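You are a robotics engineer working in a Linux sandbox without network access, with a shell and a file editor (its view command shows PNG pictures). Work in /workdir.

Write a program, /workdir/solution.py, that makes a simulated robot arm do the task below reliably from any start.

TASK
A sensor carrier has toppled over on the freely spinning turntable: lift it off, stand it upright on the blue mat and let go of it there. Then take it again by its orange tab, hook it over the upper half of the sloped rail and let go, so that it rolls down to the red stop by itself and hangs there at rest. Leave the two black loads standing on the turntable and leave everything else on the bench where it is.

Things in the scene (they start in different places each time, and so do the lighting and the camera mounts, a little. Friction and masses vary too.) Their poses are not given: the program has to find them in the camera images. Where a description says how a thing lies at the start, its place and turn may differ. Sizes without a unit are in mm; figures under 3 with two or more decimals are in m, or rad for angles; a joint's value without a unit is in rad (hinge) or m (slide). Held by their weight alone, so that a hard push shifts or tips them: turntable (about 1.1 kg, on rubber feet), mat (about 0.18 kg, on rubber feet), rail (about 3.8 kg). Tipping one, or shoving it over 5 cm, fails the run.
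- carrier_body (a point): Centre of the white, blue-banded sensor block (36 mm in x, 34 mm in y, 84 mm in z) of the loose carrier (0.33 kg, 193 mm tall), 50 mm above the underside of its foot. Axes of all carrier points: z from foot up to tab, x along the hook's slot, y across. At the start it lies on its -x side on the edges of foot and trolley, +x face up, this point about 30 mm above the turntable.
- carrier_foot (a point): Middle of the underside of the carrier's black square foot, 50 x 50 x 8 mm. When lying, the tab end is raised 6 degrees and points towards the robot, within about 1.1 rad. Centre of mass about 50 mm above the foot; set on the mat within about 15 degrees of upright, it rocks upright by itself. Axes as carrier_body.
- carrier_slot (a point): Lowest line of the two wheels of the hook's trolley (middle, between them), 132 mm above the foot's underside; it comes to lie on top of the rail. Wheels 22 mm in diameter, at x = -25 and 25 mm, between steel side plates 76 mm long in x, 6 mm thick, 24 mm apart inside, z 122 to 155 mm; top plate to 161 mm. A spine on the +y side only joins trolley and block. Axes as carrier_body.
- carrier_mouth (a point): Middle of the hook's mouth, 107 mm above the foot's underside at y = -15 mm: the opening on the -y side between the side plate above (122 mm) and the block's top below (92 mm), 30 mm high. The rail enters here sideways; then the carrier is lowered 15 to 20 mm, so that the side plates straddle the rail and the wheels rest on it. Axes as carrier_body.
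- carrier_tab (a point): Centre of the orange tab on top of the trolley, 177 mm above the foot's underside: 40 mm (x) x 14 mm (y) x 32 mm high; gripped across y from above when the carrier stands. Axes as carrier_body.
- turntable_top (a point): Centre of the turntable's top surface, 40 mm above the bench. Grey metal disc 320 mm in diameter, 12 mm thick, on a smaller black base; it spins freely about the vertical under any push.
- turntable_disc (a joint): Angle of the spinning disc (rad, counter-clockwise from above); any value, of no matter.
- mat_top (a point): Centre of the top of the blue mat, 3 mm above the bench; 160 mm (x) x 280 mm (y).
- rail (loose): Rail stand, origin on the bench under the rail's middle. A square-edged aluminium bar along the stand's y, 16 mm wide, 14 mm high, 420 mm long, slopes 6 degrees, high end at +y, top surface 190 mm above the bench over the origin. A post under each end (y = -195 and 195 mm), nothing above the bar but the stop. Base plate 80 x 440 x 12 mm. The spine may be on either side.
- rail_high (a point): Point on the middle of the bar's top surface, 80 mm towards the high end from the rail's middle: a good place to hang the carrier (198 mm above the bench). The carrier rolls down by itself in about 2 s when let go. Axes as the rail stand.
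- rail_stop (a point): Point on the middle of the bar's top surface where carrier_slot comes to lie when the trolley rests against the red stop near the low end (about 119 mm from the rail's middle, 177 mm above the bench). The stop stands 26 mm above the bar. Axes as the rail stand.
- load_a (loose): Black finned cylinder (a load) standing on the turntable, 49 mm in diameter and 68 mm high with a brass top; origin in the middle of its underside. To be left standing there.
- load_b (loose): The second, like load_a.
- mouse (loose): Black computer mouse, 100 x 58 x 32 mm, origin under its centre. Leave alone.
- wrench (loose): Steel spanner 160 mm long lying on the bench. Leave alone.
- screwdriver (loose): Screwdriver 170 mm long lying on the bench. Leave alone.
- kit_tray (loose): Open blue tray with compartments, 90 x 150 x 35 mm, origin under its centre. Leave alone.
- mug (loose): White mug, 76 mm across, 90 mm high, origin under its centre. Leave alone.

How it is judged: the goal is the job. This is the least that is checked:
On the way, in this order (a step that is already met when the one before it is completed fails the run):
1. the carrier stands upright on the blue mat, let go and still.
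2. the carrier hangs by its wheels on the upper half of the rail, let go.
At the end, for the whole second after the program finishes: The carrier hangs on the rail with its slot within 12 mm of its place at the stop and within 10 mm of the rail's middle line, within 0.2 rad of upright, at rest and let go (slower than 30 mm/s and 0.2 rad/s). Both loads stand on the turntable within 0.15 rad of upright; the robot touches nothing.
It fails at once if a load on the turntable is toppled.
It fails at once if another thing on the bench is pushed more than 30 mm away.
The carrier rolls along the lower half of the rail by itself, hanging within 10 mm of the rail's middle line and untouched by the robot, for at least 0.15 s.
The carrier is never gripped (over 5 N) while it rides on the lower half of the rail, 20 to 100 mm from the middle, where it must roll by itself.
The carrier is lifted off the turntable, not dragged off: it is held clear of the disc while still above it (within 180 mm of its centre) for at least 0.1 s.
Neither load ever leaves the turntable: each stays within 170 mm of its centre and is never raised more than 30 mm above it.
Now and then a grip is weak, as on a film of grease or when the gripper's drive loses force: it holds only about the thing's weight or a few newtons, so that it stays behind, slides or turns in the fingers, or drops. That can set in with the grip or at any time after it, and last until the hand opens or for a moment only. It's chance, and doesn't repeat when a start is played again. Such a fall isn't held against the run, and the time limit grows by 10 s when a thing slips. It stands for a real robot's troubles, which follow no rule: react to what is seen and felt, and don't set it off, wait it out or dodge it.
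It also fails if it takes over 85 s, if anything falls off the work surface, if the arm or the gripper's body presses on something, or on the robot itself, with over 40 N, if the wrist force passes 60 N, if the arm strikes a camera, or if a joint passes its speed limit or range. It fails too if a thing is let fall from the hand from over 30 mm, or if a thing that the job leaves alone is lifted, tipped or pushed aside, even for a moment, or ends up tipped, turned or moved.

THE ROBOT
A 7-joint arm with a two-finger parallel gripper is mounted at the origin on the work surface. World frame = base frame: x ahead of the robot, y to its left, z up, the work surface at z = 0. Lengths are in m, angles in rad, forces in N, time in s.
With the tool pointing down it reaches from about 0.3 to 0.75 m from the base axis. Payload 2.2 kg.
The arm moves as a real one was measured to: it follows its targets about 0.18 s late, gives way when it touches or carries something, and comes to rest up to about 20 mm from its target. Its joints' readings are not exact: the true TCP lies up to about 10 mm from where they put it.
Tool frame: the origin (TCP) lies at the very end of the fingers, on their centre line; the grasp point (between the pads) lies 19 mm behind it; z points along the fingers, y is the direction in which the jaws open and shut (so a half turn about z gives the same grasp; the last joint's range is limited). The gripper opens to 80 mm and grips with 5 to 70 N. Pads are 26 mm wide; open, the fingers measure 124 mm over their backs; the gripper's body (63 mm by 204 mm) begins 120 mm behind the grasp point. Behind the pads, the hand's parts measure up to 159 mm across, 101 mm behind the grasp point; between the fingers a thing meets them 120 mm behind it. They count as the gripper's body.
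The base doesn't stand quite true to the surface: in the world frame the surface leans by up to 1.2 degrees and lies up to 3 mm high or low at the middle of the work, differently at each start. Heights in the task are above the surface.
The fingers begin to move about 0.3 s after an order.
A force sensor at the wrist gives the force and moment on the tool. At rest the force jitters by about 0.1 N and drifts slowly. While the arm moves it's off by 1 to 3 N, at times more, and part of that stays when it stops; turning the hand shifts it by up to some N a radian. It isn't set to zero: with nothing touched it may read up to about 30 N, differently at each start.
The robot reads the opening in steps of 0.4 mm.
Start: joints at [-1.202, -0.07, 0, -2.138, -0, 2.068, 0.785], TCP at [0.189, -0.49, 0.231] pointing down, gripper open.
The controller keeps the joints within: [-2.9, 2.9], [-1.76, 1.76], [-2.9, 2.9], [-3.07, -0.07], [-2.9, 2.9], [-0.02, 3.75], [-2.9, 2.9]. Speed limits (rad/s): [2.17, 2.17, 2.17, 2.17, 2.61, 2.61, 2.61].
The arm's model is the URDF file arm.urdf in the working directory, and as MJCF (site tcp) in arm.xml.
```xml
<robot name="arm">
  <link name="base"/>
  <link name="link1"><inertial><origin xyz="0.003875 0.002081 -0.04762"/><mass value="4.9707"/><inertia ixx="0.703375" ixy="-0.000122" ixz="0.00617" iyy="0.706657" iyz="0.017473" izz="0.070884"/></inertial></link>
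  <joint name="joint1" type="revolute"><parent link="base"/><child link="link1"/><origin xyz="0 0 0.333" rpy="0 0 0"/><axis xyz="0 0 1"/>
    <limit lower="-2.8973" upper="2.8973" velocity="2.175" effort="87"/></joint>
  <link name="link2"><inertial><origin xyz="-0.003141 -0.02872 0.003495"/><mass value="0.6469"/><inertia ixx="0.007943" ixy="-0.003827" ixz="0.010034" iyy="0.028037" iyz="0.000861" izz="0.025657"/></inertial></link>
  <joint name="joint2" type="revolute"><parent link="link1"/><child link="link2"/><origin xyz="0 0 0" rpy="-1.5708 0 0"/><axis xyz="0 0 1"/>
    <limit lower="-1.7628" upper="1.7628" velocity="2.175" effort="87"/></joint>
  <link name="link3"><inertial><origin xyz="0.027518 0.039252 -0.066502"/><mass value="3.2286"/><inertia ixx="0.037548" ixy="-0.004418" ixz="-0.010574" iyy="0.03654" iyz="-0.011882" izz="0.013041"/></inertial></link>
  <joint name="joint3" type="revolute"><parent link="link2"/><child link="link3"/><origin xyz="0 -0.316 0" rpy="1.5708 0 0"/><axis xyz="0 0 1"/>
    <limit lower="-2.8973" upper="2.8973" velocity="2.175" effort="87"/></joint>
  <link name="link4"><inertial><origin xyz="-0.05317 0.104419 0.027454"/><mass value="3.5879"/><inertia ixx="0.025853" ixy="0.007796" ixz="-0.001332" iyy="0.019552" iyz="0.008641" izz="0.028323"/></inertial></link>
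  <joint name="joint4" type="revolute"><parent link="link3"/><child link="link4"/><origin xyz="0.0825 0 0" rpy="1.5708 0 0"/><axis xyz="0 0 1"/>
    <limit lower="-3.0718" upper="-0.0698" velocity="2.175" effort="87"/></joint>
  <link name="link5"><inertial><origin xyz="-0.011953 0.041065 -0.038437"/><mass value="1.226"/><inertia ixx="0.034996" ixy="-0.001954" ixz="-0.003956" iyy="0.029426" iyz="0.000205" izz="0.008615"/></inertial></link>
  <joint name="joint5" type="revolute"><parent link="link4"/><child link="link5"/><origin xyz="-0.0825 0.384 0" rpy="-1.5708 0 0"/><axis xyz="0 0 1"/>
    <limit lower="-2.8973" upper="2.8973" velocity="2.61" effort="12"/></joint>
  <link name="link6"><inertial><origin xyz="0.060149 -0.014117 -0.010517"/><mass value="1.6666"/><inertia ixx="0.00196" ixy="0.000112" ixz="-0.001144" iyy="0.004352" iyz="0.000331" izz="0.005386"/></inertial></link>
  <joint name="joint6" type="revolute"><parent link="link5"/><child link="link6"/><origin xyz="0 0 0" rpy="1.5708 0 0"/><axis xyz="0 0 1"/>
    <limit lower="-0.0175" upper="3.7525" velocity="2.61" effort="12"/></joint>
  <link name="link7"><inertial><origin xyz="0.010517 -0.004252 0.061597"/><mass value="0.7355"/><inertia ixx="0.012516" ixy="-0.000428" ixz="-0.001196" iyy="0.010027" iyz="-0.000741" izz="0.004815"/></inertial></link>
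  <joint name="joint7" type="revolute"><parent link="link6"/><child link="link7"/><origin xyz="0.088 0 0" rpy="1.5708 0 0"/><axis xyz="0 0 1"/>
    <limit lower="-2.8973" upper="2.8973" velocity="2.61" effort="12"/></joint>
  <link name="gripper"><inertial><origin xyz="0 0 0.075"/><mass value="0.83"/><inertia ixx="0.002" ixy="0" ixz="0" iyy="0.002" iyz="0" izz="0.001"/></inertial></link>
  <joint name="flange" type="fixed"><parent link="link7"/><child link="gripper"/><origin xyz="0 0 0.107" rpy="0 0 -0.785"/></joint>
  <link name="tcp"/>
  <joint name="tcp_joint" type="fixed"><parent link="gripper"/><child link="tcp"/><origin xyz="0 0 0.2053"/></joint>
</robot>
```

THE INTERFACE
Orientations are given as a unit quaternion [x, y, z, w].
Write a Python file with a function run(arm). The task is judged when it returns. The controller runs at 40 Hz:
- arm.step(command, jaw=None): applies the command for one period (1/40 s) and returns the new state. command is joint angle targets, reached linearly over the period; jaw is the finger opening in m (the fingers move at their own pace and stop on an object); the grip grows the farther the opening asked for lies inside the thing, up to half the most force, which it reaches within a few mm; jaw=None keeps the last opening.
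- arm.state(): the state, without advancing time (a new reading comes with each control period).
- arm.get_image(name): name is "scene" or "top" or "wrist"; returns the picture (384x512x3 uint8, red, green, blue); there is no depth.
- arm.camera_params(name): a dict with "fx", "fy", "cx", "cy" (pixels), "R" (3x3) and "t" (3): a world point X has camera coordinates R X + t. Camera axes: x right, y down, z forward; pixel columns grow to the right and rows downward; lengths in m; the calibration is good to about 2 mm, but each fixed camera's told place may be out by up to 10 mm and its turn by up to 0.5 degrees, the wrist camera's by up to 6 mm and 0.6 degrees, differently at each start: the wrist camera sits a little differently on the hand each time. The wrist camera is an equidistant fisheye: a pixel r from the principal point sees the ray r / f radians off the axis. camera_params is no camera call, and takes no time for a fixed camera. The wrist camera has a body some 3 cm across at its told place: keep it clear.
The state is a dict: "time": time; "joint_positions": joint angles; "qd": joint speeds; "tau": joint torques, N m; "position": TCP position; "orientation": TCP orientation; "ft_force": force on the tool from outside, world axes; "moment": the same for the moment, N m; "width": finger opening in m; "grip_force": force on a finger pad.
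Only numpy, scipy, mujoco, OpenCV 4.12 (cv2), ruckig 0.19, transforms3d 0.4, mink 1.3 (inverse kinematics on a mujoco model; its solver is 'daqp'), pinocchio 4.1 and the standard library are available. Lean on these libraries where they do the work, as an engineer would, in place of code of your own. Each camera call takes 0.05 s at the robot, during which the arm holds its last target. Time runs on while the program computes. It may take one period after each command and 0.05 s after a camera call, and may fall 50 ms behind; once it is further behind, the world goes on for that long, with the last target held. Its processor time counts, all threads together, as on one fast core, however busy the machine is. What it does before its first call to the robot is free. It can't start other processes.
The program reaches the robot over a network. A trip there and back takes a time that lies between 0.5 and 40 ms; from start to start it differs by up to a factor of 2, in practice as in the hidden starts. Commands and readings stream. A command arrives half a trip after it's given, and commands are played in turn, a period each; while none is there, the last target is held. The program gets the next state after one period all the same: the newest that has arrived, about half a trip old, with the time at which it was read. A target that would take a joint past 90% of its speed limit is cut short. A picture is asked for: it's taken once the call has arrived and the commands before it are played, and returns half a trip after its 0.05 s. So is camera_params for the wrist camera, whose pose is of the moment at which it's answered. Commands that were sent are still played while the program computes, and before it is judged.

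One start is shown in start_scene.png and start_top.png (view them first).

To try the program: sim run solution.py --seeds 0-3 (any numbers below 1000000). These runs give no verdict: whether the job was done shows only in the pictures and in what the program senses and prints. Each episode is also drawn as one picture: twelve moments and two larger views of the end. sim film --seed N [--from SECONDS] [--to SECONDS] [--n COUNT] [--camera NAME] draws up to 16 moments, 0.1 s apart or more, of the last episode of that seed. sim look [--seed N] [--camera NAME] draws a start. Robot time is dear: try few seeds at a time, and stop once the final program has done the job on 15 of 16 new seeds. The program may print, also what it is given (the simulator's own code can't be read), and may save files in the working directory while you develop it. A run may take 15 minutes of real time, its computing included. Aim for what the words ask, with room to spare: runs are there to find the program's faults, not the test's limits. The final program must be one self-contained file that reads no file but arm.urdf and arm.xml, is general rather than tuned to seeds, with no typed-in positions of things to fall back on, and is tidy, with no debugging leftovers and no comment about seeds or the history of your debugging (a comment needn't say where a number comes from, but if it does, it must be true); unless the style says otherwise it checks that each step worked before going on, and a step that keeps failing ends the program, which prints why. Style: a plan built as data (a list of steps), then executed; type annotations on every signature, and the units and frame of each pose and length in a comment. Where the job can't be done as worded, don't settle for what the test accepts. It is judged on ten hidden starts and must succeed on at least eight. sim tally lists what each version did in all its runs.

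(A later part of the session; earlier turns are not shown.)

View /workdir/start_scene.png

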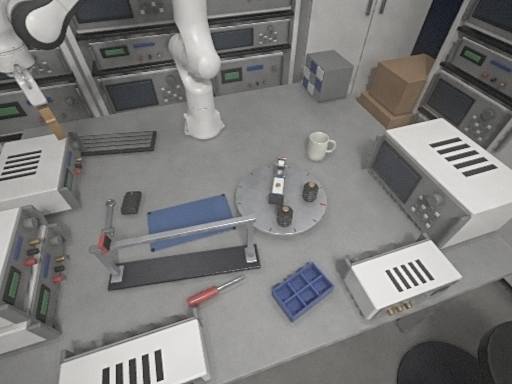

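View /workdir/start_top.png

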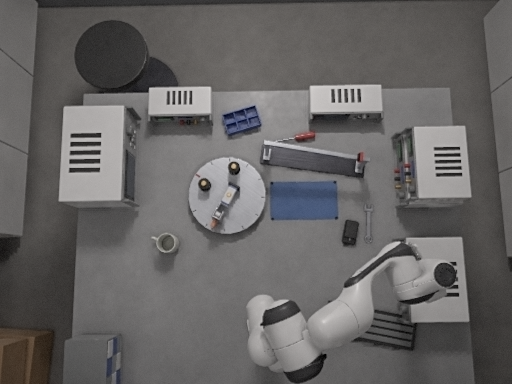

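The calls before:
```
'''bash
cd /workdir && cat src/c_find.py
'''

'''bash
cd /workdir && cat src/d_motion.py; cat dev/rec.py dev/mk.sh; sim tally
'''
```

```text
def calibrate_mount(view: View, opening: float) -> Array:
    """Correction (tool frame) to the wrist camera's told pose, from how it sees the fingers.

    The view is in the tool frame. The fingers' brown backs are fitted first; the far edges of
    their glossy pads, which show in brightness only, then sharpen the result.
    """
    brown = cv2.morphologyEx(view.likeness[..., WARM], cv2.MORPH_CLOSE, np.ones((7, 7), np.uint8))
    channels = view.channels.copy()
    channels[..., 1] = 0.2 * brown
    view = replace(view, channels=channels, usable=np.ones_like(view.usable))
    pads = [box((-13.05, 0), (side * 500 * opening, side * (500 * opening - 0.05)), (-121, 0.05))
            for side in (-1, 1)]
    fingers = Shape([(WARM, corners) for corners in finger_solids(opening)]
                    + [(METAL, corners) for corners in pads], spacing=0.003)
    points = fingers.edge_points
    outwards = np.abs(points[:, 1]) - opening / 2
    backs = (outwards > 0.001) & ((points[:, 2] > -0.12) | (outwards > 0.039))
    far_edges = (outwards < -1e-5) & (points[:, 0] < -0.013) & (points[:, 2] > -0.1)
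    seen = np.eye(4)
    for used, reaches in ((backs, (20, 12, 6)), (backs | far_edges, (4, 3, 2, 2))):
        seen = fit_edges([view], fingers.with_edges(used), seen, Spread([0.005] * 3, [0.005] * 3),
                         reaches=reaches).pose
    return inverse(seen)


def cover(mask: Array, pixels: Array) -> None:
    """Set a mask to 1 over the convex hull of pixels and a rim round it."""
    hull = cv2.convexHull(np.rint(pixels).astype(np.int32))
    cv2.fillConvexPoly(mask, hull, 1)
    cv2.polylines(mask, [hull], isClosed=True, color=1, thickness=5)


def hand_mask(view: View, opening: float) -> Array:
    """Pixels of a wrist view (tool frame) that the fingers and the hand's body leave free."""
    hidden = np.zeros(view.usable.shape, np.uint8)
    hidden[int(0.92 * len(hidden)):] = 1
    for corners in finger_solids(opening):
        pad = corners.copy()
        pad[:, 1] = corners[0, 1]
        corners = np.vstack([corners, pad])
        depths = np.unique(corners[:, 2])
        for near, far in zip(depths, depths[1:]):  # in slices, as the fisheye bends long edges
            cover(hidden, view.project(corners[np.isin(corners[:, 2], (near, far))]))
    return hidden == 0


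ON_BENCH = Spread((0.010, 0.010, 0.006), (0.012, 0.012, 0.025))  # the mat or the rail stand
LEVELLED = Spread((0.007, 0.007, 0.003), (0.007, 0.007, 0.02))  # the rail, given the bench's lean
AT_REST = Spread((0.008, 0.008, 0.005), (0.03, 0.03, 0.05), SLOT)  # the loose carrier
FROM_ABOVE = Spread((0.008, 0.008, 0.004), (0.015, 0.015, 0.05), TAB)  # standing or hanging
JUST_SEEN = Spread((0.004, 0.004, 0.004), (0.02, 0.02, 0.04), SLOT)  # the same, after a short move


def within_reach(point: Array) -> bool:
    """Whether a point (m, world) is on the part of the bench that the arm can work over."""
    return bool(point[0] > 0 and 0.2 < np.hypot(point[0], point[1]) < 0.9)


def headings(count: int) -> list[Array]:
    """Poses evenly turned about the vertical."""
    return [pose(turn=(0, 0, a)) for a in np.linspace(0, 2 * np.pi, count, endpoint=False)]


def pinned(frame: Array, point: Vector, place: Array) -> Array:
    """The pose shifted so that one of its points (m, own frame) lies at a place (m, parent)."""
    return nudged(frame, place - apply(frame, point))


def find_mat(view: View) -> Fit:
    """The mat: the blue patch that best fits its outline."""
    guesses = []
    for pixels in view.blobs(BLUE, 300):
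        flat = view.backproject(pixels, MAT_HEIGHT)[:, :2].astype(np.float32)
        centre, sides, angle = cv2.minAreaRect(flat)
        if within_reach(np.array(centre)) and 0.2 < max(sides) < 0.4:
            yaw = np.radians(angle) + (np.pi / 2 if sides[0] > sides[1] else 0)
            guesses.append(pose((*centre, MAT_HEIGHT), (0, 0, yaw)))
    return search(view, MAT, guesses, ON_BENCH, tries=2, slack=1)


def find_rail(view: View) -> Fit:
    """The rail stand, swung round every red patch that might be its stop."""
    stop, turns = RAIL.solids[2].mean(axis=0), headings(180)
    places = [view.backproject(pixels.mean(axis=0), stop[2]) for pixels in view.blobs(WARM, 8)]
    guesses = [pinned(turn, stop, place) for place in places if within_reach(place) for turn in turns]
    return search(view, RAIL, guesses, ON_BENCH, tries=3, slack=2)


def find_turntable(view: View) -> Array:
    """Centre (m, world) of the turntable's top: the strongest circle of its size, seen flat."""
    cell, span = 0.004, 1.0  # m
    xs, ys = np.meshgrid(np.arange(0, span, cell), np.arange(-span, span, cell), indexing="ij")
    grid = np.dstack([xs, ys, np.full_like(xs, TURNTABLE_HEIGHT)])
    flat = sample(view.channels[..., 2], view.project(grid))
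    slopes = np.dstack(np.gradient(cv2.GaussianBlur(flat, (0, 0), 1)))
    slopes /= np.linalg.norm(slopes, axis=2, keepdims=True) + 0.02
    half = round(TURNTABLE_RADIUS / cell) + 2
    spokes = np.dstack(np.mgrid[-half:half + 1, -half:half + 1]).astype(float)
    rim = np.abs(np.linalg.norm(spokes, axis=2) - TURNTABLE_RADIUS / cell) < 1
    inwards = -unit(spokes) * rim[..., None] / rim.sum()
    votes = sum(cv2.filter2D(slopes[..., i], -1, inwards[..., i]) for i in (0, 1))
    if votes.max() < 0.2:
        raise StepFailed("the turntable is not to be seen")
    return grid[np.unravel_index(np.argmax(votes), votes.shape)]


def find_loads(view: View, turntable: Array) -> list[Array]:
    """Middles (m, world) of the loads' undersides: brass tops on the disc, ringed with black."""
    angles = np.linspace(0, 2 * np.pi, 24, endpoint=False)
    ring = np.c_[0.019 * np.cos(angles), 0.019 * np.sin(angles), np.full(24, -0.010)]
    found = []
    for pixels in view.blobs(WARM, 20):
        top = view.backproject(pixels.mean(axis=0), turntable[2] + LOAD_HEIGHT)
        around = view.project(top + ring)[None]
        dark = (sample(view.channels, around)[0, :, 2] < 0.9)[view.sees(around)[0]]
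        if np.linalg.norm((top - turntable)[:2]) < TURNTABLE_RADIUS and len(dark) > 6:
            found.append((dark.mean(), top - (0, 0, LOAD_HEIGHT)))
    return [place for share, place in sorted(found, key=lambda f: -f[0])[:2] if share > 0.6]


def resting_poses() -> list[Array]:
    """The carrier's stable poses on the plane z = 0: upright, and on each of its four sides."""
    sag = np.radians(2.6)  # on a y side the tab end is the lower one
    turns = [(0, 0, 0)] + [turn for sign in (-1, 1) for turn in
                           ((0, sign * (np.pi / 2 - SLOPE), 0), (sign * (np.pi / 2 + sag), 0, 0))]
    poses = [pose(turn=turn) for turn in turns]
    return [nudged(p, (0, 0, -apply(p, np.vstack(CARRIER.solids))[:, 2].min())) for p in poses]


def hanging(rail: Array, along: float) -> Array:
    """Pose of the carrier on the bar, along (m) up from its middle, mouth away from the robot."""
    bar = rail @ BAR
    side = np.sign(rail[:3, 0] @ rail[:3, 3])
    return pinned(frame((0, 0, 0), side * bar[:3, 1], bar[:3, 2]), SLOT, apply(bar, (0, along, 0)))


def find_hanging(view: View, rail: Array) -> Fit:
    """The carrier hanging anywhere on the rail."""
    guesses = [hanging(rail, along) for along in np.arange(STOP_AT, 0.16, 0.005)]
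    return search(view, CARRIER_TOP, guesses, FROM_ABOVE, tries=1, slack=2)


def right_way_round(view: View, carrier: Array) -> Array:
    """The carrier's pose or its half turn about z, whichever has boss and spine where they show."""
    def evidence(guess: Array) -> float:
        edges = probe_edges(view, CARRIER_LOPSIDED, guess, reach=4)
        pixels, strength = edges.matches()
        hits = strength * np.exp(-np.sum((pixels - edges.pixels) ** 2, axis=1) / 2)
        return float(edges.weights @ (hits - 0.3))

    return max((carrier, carrier @ pose(turn=(0, 0, np.pi))), key=evidence)


def find_carrier(view: View, turntable: Array) -> Fit:
    """The loose carrier, in any resting pose round any patch that might be its tab."""
    guesses, turns, rests = [], headings(60), resting_poses()
    shown = TAB + (0, 0, 0.005)  # the trolley tends to hide the tab's root
    for pixels, rest in itertools.product(view.blobs(WARM, 25), rests):
        for floor in (0.0, turntable[2]):
            tab = view.backproject(pixels.mean(axis=0), floor + apply(rest, shown)[2])
            if within_reach(tab):
                poses = np.array([turn @ rest for turn in turns])
                poses[:, :3, 3] = tab - poses[:, :3, :3] @ shown
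                away = np.linalg.norm((poses @ (*BODY, 1))[:, :2] - turntable[:2], axis=1)
                guesses.extend(poses[(away < TURNTABLE_RADIUS) == (floor > 0)])
    fit = search(view, CARRIER, guesses, AT_REST, tries=5, slack=6)
    return replace(fit, pose=right_way_round(view, fit.pose))
```

```text
# ------------------------------------------------------------------------------------ motion

PERIOD = 1 / 40
NEUTRAL = np.array([0, 0, 0, -2.1, 0, 2.1, 0.785])  # rad: elbow up, hand down, mid-range
GRASP_POINT = np.array([0, 0, -0.019])              # m, tool frame


class Kinematics:
    """Forward and inverse kinematics of the arm; joints in rad, tool poses in the world."""

    def __init__(self) -> None:
        self.model = mujoco.MjModel.from_xml_path("arm.xml")
        self.model.jnt_range += np.array([0.12, -0.12])
        self.configuration = mink.Configuration(self.model)
        self.reach = mink.FrameTask("tcp", "site", position_cost=1.0, orientation_cost=0.3)
        self.relax = mink.PostureTask(self.model, cost=np.array([2, 2, 6, 2, 2, 2, 0.5]) / 1000)
        self.relax.set_target(NEUTRAL)
        self.stay = mink.PostureTask(self.model, cost=0.003)
        self.pass_by = mink.FrameTask("tcp", "site", position_cost=0.15, orientation_cost=0.01)
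        self.limits = [mink.ConfigurationLimit(self.model)]

    def tool(self, joints: Array) -> Array:
        self.configuration.update(joints)
        return self.configuration.get_transform_frame_to_world("tcp", "site").as_matrix()

    def jacobian_and_inertia(self, joints: Array) -> tuple[Array, Array]:
        """The tool's Jacobian (tool axes) and the arm's mass matrix."""
        self.configuration.update(joints)
        return (self.configuration.get_frame_jacobian("tcp", "site"),
                self.configuration.get_inertia_matrix())

    def _improve(self, tasks: Sequence[mink.Task]) -> float:
        """Take one step towards meeting the tasks; returns its size (rad)."""
        step = mink.solve_ik(self.configuration, tasks, 1.0, "daqp", 1e-5, limits=self.limits)
        size = float(np.abs(step).max())
        self.configuration.integrate_inplace(step / max(1, size / 0.5), 1.0)
        return size

    def solve(self, tool: Array, near: Array, settled: bool = True) -> Array | None:
        """Joints for a tool pose, or None. Unless settled, the elbow stays as it is in near."""
        self.configuration.update(np.clip(near, *self.model.jnt_range.T))
        self.stay.set_target(near)
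        tasks = [self.reach, self.relax if settled else self.stay]
        self.reach.set_target(mink.SE3.from_matrix(tool))
        for _ in range(30):
            if self._improve(tasks) < 0.003:
                break
        error = self.reach.compute_error(self.configuration)
        if np.linalg.norm(error[:3]) > 0.001 or np.linalg.norm(error[3:]) > 0.01:
            return None
        return self.configuration.q

    def solve_freely(self, tool: Array, near: Array) -> Array | None:
        """As solve, but trying several elbow and wrist postures for the most comfortable one."""
        start = NEUTRAL.copy()
        start[0] = np.arctan2(tool[1, 3], tool[0, 3])
        twist = start[6] + offset(np.eye(4), inverse(self.tool(start)) @ tool)[5]
        solutions = [self.solve(tool, np.r_[start[:6] + (-swing, 0, swing, 0, 0, 0), turn], not swing)
                     for turn in twist + np.array([0, -2, 2]) * np.pi if abs(turn) < 3.8
                     for swing in (0, -0.8, 0.8)]
        return min((joints for joints in solutions if joints is not None),
                   key=lambda joints: self.effort(near, joints), default=None)

    def effort(self, start: Array, end: Array) -> float:
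        """How long the way is from one set of joints to another, and how cramped its end."""
        low, high = self.model.jnt_range.T
        cramp = np.sum(np.maximum(0.3 - np.minimum(end - low, high - end), 0))
        agility = np.linalg.svd(self.jacobian_and_inertia(end)[0], compute_uv=False)[-1]
        return float(0.3 * np.linalg.norm(end - start) + 0.5 * np.linalg.norm((end - NEUTRAL)[1:6])
                     + 2 * cramp + 0.02 / (agility + 0.01))

    def line(self, start: Array, end: Array) -> Array | None:
        """Joint path from joints start that takes the tool straight to the pose end, or None."""
        origin = self.tool(start)
        change = offset(origin, end)
        count = 2 + int(np.linalg.norm(change[:3]) / 0.025 + np.linalg.norm(change[3:]) / 0.15)
        path = [start]
        for share in np.arange(1, count + 1) / count:
            joints = self.solve(nudged(origin, share * change[:3], share * change[3:]), path[-1], False)
            if joints is None:
                return None
            path.append(joints)
        return np.array(path)

    def sweep(self, start: Array, end: Array, arch: float) -> Array:
        """Joint path between two sets of joints on which the tool swings round the base.

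        The tool's height and its distance from the base change evenly, but for an arch (m).
        """
        ends = np.array([self.tool(joints)[:3, 3] for joints in (start, end)])
        polar = np.c_[np.hypot(ends[:, 0], ends[:, 1]), np.arctan2(ends[:, 1], ends[:, 0]), ends[:, 2]]
        path = np.linspace(start, end, 9)
        for index, (radius, bearing, height) in enumerate(np.linspace(*polar, 9)[1:-1], 1):
            tool = self.tool(path[index])
            tool[:3, 3] = (radius * np.cos(bearing), radius * np.sin(bearing),
                           height + arch * np.sin(np.pi * index / 8))
            self.pass_by.set_target(mink.SE3.from_matrix(tool))
            self.stay.set_target(path[index])
            for _ in range(3):
                self._improve([self.pass_by, self.stay])
            path[index] = self.configuration.q
        return path


class Clearance:
    """Distance between the arm, with what it holds, and the things round it."""

    def __init__(self, obstacles: Sequence[Array], opening: float, held: Array | None) -> None:
        """Obstacles are convex solids (m, world); held is the carrier's pose in the tool frame."""
        spec = mujoco.MjSpec.from_file("arm.xml")
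        hand = [*finger_solids(opening),
                box((-20, 20), (-80, 80), (-139, -120)),          # finger mounts
                box((-32, 32), (-102, 102), (-206, -139)),        # gripper's body
                box((45, 92), (-32, 14), (-210, -168)),           # camera
                cylinder(52, (-370, -206))]                       # wrist
        if held is not None:
            hand += [apply(held, corners) for corners in CARRIER.solids]
        flange = pose(spec.site("tcp").pos)
        parts = [(spec.body("gripper"), apply(flange, corners)) for corners in hand]
        parts += [(spec.body("link6"), cylinder(62, (-60, 60))),
                  (spec.body("link5"), cylinder(65, (-260, 0)) + (0, 0.04, 0))]
        parts += [(spec.worldbody, corners) for corners in obstacles]
        for index, (body, corners) in enumerate(parts):
            moving = int(index < len(parts) - len(obstacles))
            spec.add_mesh(name=str(index), uservert=corners.ravel())
            body.add_geom(type=mujoco.mjtGeom.mjGEOM_MESH, meshname=str(index), density=0,
                          contype=moving, conaffinity=1 - moving, margin=0.05 * moving)
        self.model = spec.compile()
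        self.data = mujoco.MjData(self.model)

    def along(self, path: Array) -> float:
        """Least distance (m, counted up to 50 mm) on a path of joint positions."""
        least = 0.05
        for start, end in zip(path, path[1:] if len(path) > 1 else path):
            for joints in np.linspace(start, end, 2 + int(np.abs(end - start).max() / 0.03)):
                self.data.qpos[:] = joints
                mujoco.mj_kinematics(self.model, self.data)
                mujoco.mj_collision(self.model, self.data)
                least = self.data.contact.dist.min(initial=least)
        return float(least)


class Robot:
    """The arm, its gripper and its cameras.

    The arm acts as a spring towards its target, with sticky joints. Each command is therefore
    led by the stretch that inertia, damping and friction will take, and trimmed by feedback.
    """
    JOINT_STIFFNESS = np.array([40, 30, 50, 25, 35, 25, 10])          # N m / rad
    JOINT_DAMPING = np.array([4, 6, 5, 5, 3, 2, 1])                   # N m s / rad
    TOOL_STIFFNESS = np.array([400, 400, 400, 15, 15, 15])            # N / m, N m / rad
    TOOL_DAMPING = np.array([37, 37, 37, 2, 2, 2])                    # N s / m, N m s / rad
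    FRICTION = np.array([0.45, 0.8, 0.5, 0.75, 0.6, 0.45, 0.4])       # N m
    DELAY = 4                                                         # periods, command to reading
    JOINT_SPEED = np.array([0.9, 0.9, 0.9, 0.9, 1.2, 1.2, 1.5])       # rad / s
    BUMP = 18.0                                                       # N: ends any move

    def __init__(self, arm: Any, kinematics: Kinematics) -> None:
        self.arm, self.kinematics = arm, kinematics
        self.state = arm.state()
        self.target = np.array(self.state["joint_positions"])
        self.targets = deque([self.target] * (self.DELAY + 1), maxlen=self.DELAY + 1)
        self.forces = deque([np.array(self.state["ft_force"])], maxlen=4)
        self.trim = np.zeros(7)
        self.jaw: float | None = None
        self.gripped: float | None = None    # m: the opening while something is held
        self.mount = np.eye(4)               # correction to the wrist camera's pose, tool frame

    @property
    def tool(self) -> Array:
        """The tool's pose as the joints' readings put it."""
        return pose(self.state["position"], Rotation.from_quat(self.state["orientation"]).as_rotvec())

    @property
    def force(self) -> Array:
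        """Smoothed wrist force (N, world axes), its unknown bias included."""
        return np.mean(self.forces, axis=0)

    def tick(self, target: Array, speed: Vector = np.zeros(7),
             acceleration: Vector = np.zeros(7)) -> None:
        """Track a joint target (rad, rad/s, rad/s^2) for one control period."""
        self.target = target
        self.targets.append(target)
        error = np.clip(self.targets[0] - self.state["joint_positions"], -0.05, 0.05)
        self.trim += 2.0 * PERIOD * error / (1 + (np.abs(speed).max() / 0.3) ** 2)
        self.trim = np.clip(self.trim, -0.06, 0.06)
        jacobian, inertia = self.kinematics.jacobian_and_inertia(target)
        stiffness = np.diag(self.JOINT_STIFFNESS) + jacobian.T * self.TOOL_STIFFNESS @ jacobian
        damping = np.diag(self.JOINT_DAMPING) + jacobian.T * self.TOOL_DAMPING @ jacobian
        torque = (inertia @ acceleration + damping @ speed
                  + self.FRICTION * np.tanh(np.divide(speed, 0.01) + error / 0.003))
        command = target + np.linalg.solve(stiffness, torque) + 0.45 * error + self.trim
        self.state = self.arm.step(command, self.jaw)
        self.forces.append(np.array(self.state["ft_force"]))
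        if self.gripped is not None and self.state["width"] < self.gripped - 0.008:
            self.gripped = None
            raise StepFailed("the carrier slipped out of the fingers")

    def wait(self, seconds: float) -> None:
        for _ in range(round(seconds / PERIOD)):
            self.tick(self.target)

    def settle(self, tolerance: float = 0.002, patience: float = 0.8) -> None:
        """Hold the target until the tool is still and within tolerance (m), or patience (s) ends."""
        goal = self.kinematics.tool(self.target)
        self.wait(self.DELAY * PERIOD)
        for _ in range(round(patience / PERIOD)):
            error = offset(self.tool, goal)
            if (np.linalg.norm(np.r_[error[:3], 0.1 * error[3:]]) < tolerance
                    and np.abs(self.state["qd"]).max() < 0.015):
                return
            self.tick(self.target)

    def ease_off(self) -> None:
        """Make the target where the arm is, so that it stops pushing."""
        self.target = np.array(self.state["joint_positions"])
        self.targets.extend([self.target] * len(self.targets))

    def follow(self, path: Array, tool_speed: float,
               until: Callable[[], bool] | None = None) -> bool:
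        """Run smoothly along a joint path at up to tool_speed (m/s); True if until ended it."""
        stages = np.r_[0, np.cumsum(np.linalg.norm(np.diff(path, axis=0), axis=1) + 1e-6)]
        curve = CubicSpline(stages / stages[-1], path)
        places = np.array([self.kinematics.tool(curve(s))[:3, 3] for s in np.linspace(0, 1, 6)])
        length = 5 * np.linalg.norm(np.diff(places, axis=0), axis=1).max() + 1e-4
        slowest = (np.abs(curve(np.linspace(0, 1, 40), 1)) / self.JOINT_SPEED).max() + 1e-4
        timing = ruckig.InputParameter(1)
        timing.target_position = [1.0]
        timing.max_velocity = [min(tool_speed / length, 1 / slowest)]
        timing.max_acceleration = [min(0.8 / length, 2.2 / slowest)]
        timing.max_jerk = [5 * timing.max_acceleration[0]]
        trajectory = ruckig.Trajectory(1)
        ruckig.Ruckig(1).calculate(timing, trajectory)
        unloaded = self.force
        for time in np.arange(PERIOD, trajectory.duration + PERIOD, PERIOD):
            (s,), (rate,), (gain,) = trajectory.at_time(min(time, trajectory.duration))
            self.tick(curve(s), curve(s, 1) * rate, curve(s, 1) * gain + curve(s, 2) * rate ** 2)
            if until is not None and until():
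                self.ease_off()
                return True
            if np.linalg.norm(self.force - unloaded) > self.BUMP:
                self.ease_off()
                raise StepFailed("the hand ran into something")
        return False

    def move(self, tool: Array, speed: float = 0.2, until: Callable[[], bool] | None = None) -> bool:
        """Take the tool straight to a pose at up to speed (m/s); True if until ended the move."""
        path = self.kinematics.line(self.target, tool)
        if path is None:
            raise StepFailed("a pose is out of the arm's reach")
        return self.follow(path, speed, until)

    def shift(self, shift: Vector, speed: float = 0.2) -> None:
        """Move the tool straight by a shift (m, world axes)."""
        self.move(nudged(self.kinematics.tool(self.target), shift), speed)

    def touch(self, tool: Array, speed: float, threshold: float) -> bool:
        """Move towards a pose until something resists with threshold (N); True if it did."""
        direction, unloaded = unit(tool[:3, 3] - self.tool[:3, 3]), self.force
        return self.move(tool, speed, lambda: (unloaded - self.force) @ direction > threshold)

    def set_jaws(self, opening: float) -> float:
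        """Order an opening (m), wait until the fingers stop, and return the opening they reach."""
        self.jaw, self.gripped = opening, None
        widths: deque[float] = deque(maxlen=6)
        for count in range(round(2.5 / PERIOD)):
            self.tick(self.target)
            widths.append(self.state["width"])
            if abs(widths[-1] - opening) < 0.002 or (count * PERIOD > 0.6 and np.ptp(widths) < 5e-4):
                break
        return widths[-1]

    def look_from_top(self) -> View:
        return View.of(self.arm.get_image("top"), self.arm.camera_params("top"), fisheye=False)

    def look(self) -> View:
        """A wrist view, in the world frame, once the arm is still."""
        self.settle(tolerance=0.02)
        image, params = self.arm.get_image("wrist"), self.arm.camera_params("wrist")
        self.state = self.arm.state()
        view = View.of(image, params, fisheye=True).rebased(self.tool)
        view = replace(view, camera=self.mount @ view.camera)
        return replace(view, usable=hand_mask(view, self.state["width"]),
                       camera=self.tool @ view.camera)



# ---- development recorder
import pickle as _p, time as _t, traceback as _tb, sys as _sys
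_LIMIT=78; _run=run; _REC=dict(log=[],shots=[],fits=[])
class _Proxy:
    def __init__(s,a): s.a=a
    def state(s): return s.a.state()
    def step(s,c,j=None):
        r=s.a.step(c,j)
        if r['time']>_LIMIT: raise RuntimeError('time')
        _REC['log'].append((np.array(c),j,r,_sys._getframe(1).f_locals['target'])); return r
    def get_image(s,n): s.im=s.a.get_image(n); return s.im
    def camera_params(s,n):
        c=s.a.camera_params(n); _REC['shots'].append((n,s.im,c,s.a.state())); return c
def _wrap(name):
    f=globals()[name]
    def g(view,*a,**k):
        r=f(view,*a,**k)
        who=_sys._getframe(1).f_code.co_name
        if name=='track': view=view[-1]
        if who not in('search','measure_bar','tab_has_moved'):
            sh=a[0] if name=='track' else dict(find_mat=MAT,find_rail=RAIL,find_carrier=CARRIER,find_hanging=CARRIER_TOP)[name]
            sn='C' if sh is CARRIER else 'T' if sh is CARRIER_TOP else 'E' if sh is CARRIER_ENDS else 'R' if sh is RAIL else 'M'
            _REC['fits'].append((len(_REC['shots'])-1,who,sn,view.camera,r.pose,r.quality,a[1] if name=='track' else None,a[2].__dict__ if name=='track' else None))
            piv=a[2].pivot if name=='track' else (0,0,0)
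            d=np.r_[(apply(r.pose,piv)-apply(a[1],piv)),offset(a[1],r.pose)[3:]]*1000 if name=='track' else r.pose[:3,3]*1000
            if not(who=='xx' and a[2].shift[0]>.002 and np.abs(d[:3]).max()<3): print(f"      {who} {sn} q={r.quality:.2f}",np.round(d,1))
        return r
    globals()[name]=g
for _n in ('track','find_mat','find_rail','find_carrier','find_hanging'): _wrap(_n)
_mb=measure_bar
def measure_bar(job):
    a=job.rail; _mb(job); p=apply(BAR,(0,HOOK_AT,0)); print('      bar',np.round(1000*(apply(job.rail,p)-apply(a,p)),1),np.round(offset(a,job.rail)[3:]*1000)); _REC.setdefault('bar',[]).append((len(_REC['shots'])-1,a,job.rail,job.held,job.robot.mount))
_pf=preferred
def preferred(a,b):
    r=_pf(a,b)
    if _sys._getframe(1).f_code.co_name=='tab_has_moved': print('      tab q=%.2f'%r.quality,'z %.1f pitch %.2f'%(r.change[2]*6,r.change[4]*.08),'first q=%.2f z %.1f'%(a.quality,a.change[2]*6))
    return r
_touch=Robot.touch
def _t2(s,tool,*a,**k):
    r=_touch(s,tool,*a,**k); print('      touch',r,'short by',np.round((s.tool-tool)[:3,3]*1000,1)); return r
Robot.touch=_t2
def run(arm):
    np.set_printoptions(precision=3,suppress=True,linewidth=150)
    try: _run(_Proxy(arm))
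    except Exception: print(_tb.format_exc()[-700:])
    n=f'data/run_{int(_t.time()*1000)%10**9}.pkl'; _p.dump(_REC,open(n,'wb')); print(n)
cd /workdir; sh build.sh
mk(){ (cat dev/recorded.py dev/drop.py; echo "_WHEN=lambda n,p,job: $2") > dev/drop$1.py; }
mk A "'carry' in n and np.linalg.norm((p-job.turntable)[:2])>0.14"
mk B "'carry' in n and np.linalg.norm((p-job.mat[:3,3])[:2])<0.12"
mk C "'hook_on' in n and p[2]>0.225"
mk D "'try_hooking' in n"
version 1, dev/probe.py: 1 runs, on seeds 0; peak wrist force 1 N, highest fall 0 mm, largest shift of a thing to be left alone 0 mm
version 2, dev/recorded.py: 1 runs, on seeds 0; peak wrist force 6 N, highest fall 0 mm, largest shift of a thing to be left alone 0 mm
version 3, dev/recorded.py: 3 runs, on seeds 1-3; peak wrist force 7 N, highest fall 0 mm, largest shift of a thing to be left alone 0 mm
version 4, dev/recorded.py: 3 runs, on seeds 1-3; peak wrist force 5 N, highest fall 0 mm, largest shift of a thing to be left alone 0 mm
version 5, dev/recorded.py: 3 runs, on seeds 1,4-5; peak wrist force 6 N, highest fall 0 mm, largest shift of a thing to be left alone 0 mm
version 6, dev/recorded.py: 5 runs, on seeds 1,4,6-8; peak wrist force 6 N, highest fall 0 mm, largest shift of a thing to be left alone 0 mm
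version 7, dev/dropA.py: 1 runs, on seeds 9; peak wrist force 6 N, highest fall 5 mm, largest shift of a thing to be left alone 0 mm
version 8, dev/dropB.py: 1 runs, on seeds 10; peak wrist force 5 N, highest fall 0 mm, largest shift of a thing to be left alone 0 mm
version 9, dev/dropC.py: 1 runs, on seeds 11; peak wrist force 5 N, highest fall 51 mm, largest shift of a thing to be left alone 0 mm
version 10, dev/dropD.py: 1 runs, on seeds 12; peak wrist force 5 N, highest fall 52 mm, largest shift of a thing to be left alone 0 mm
The program as it stands hasn't run.
```

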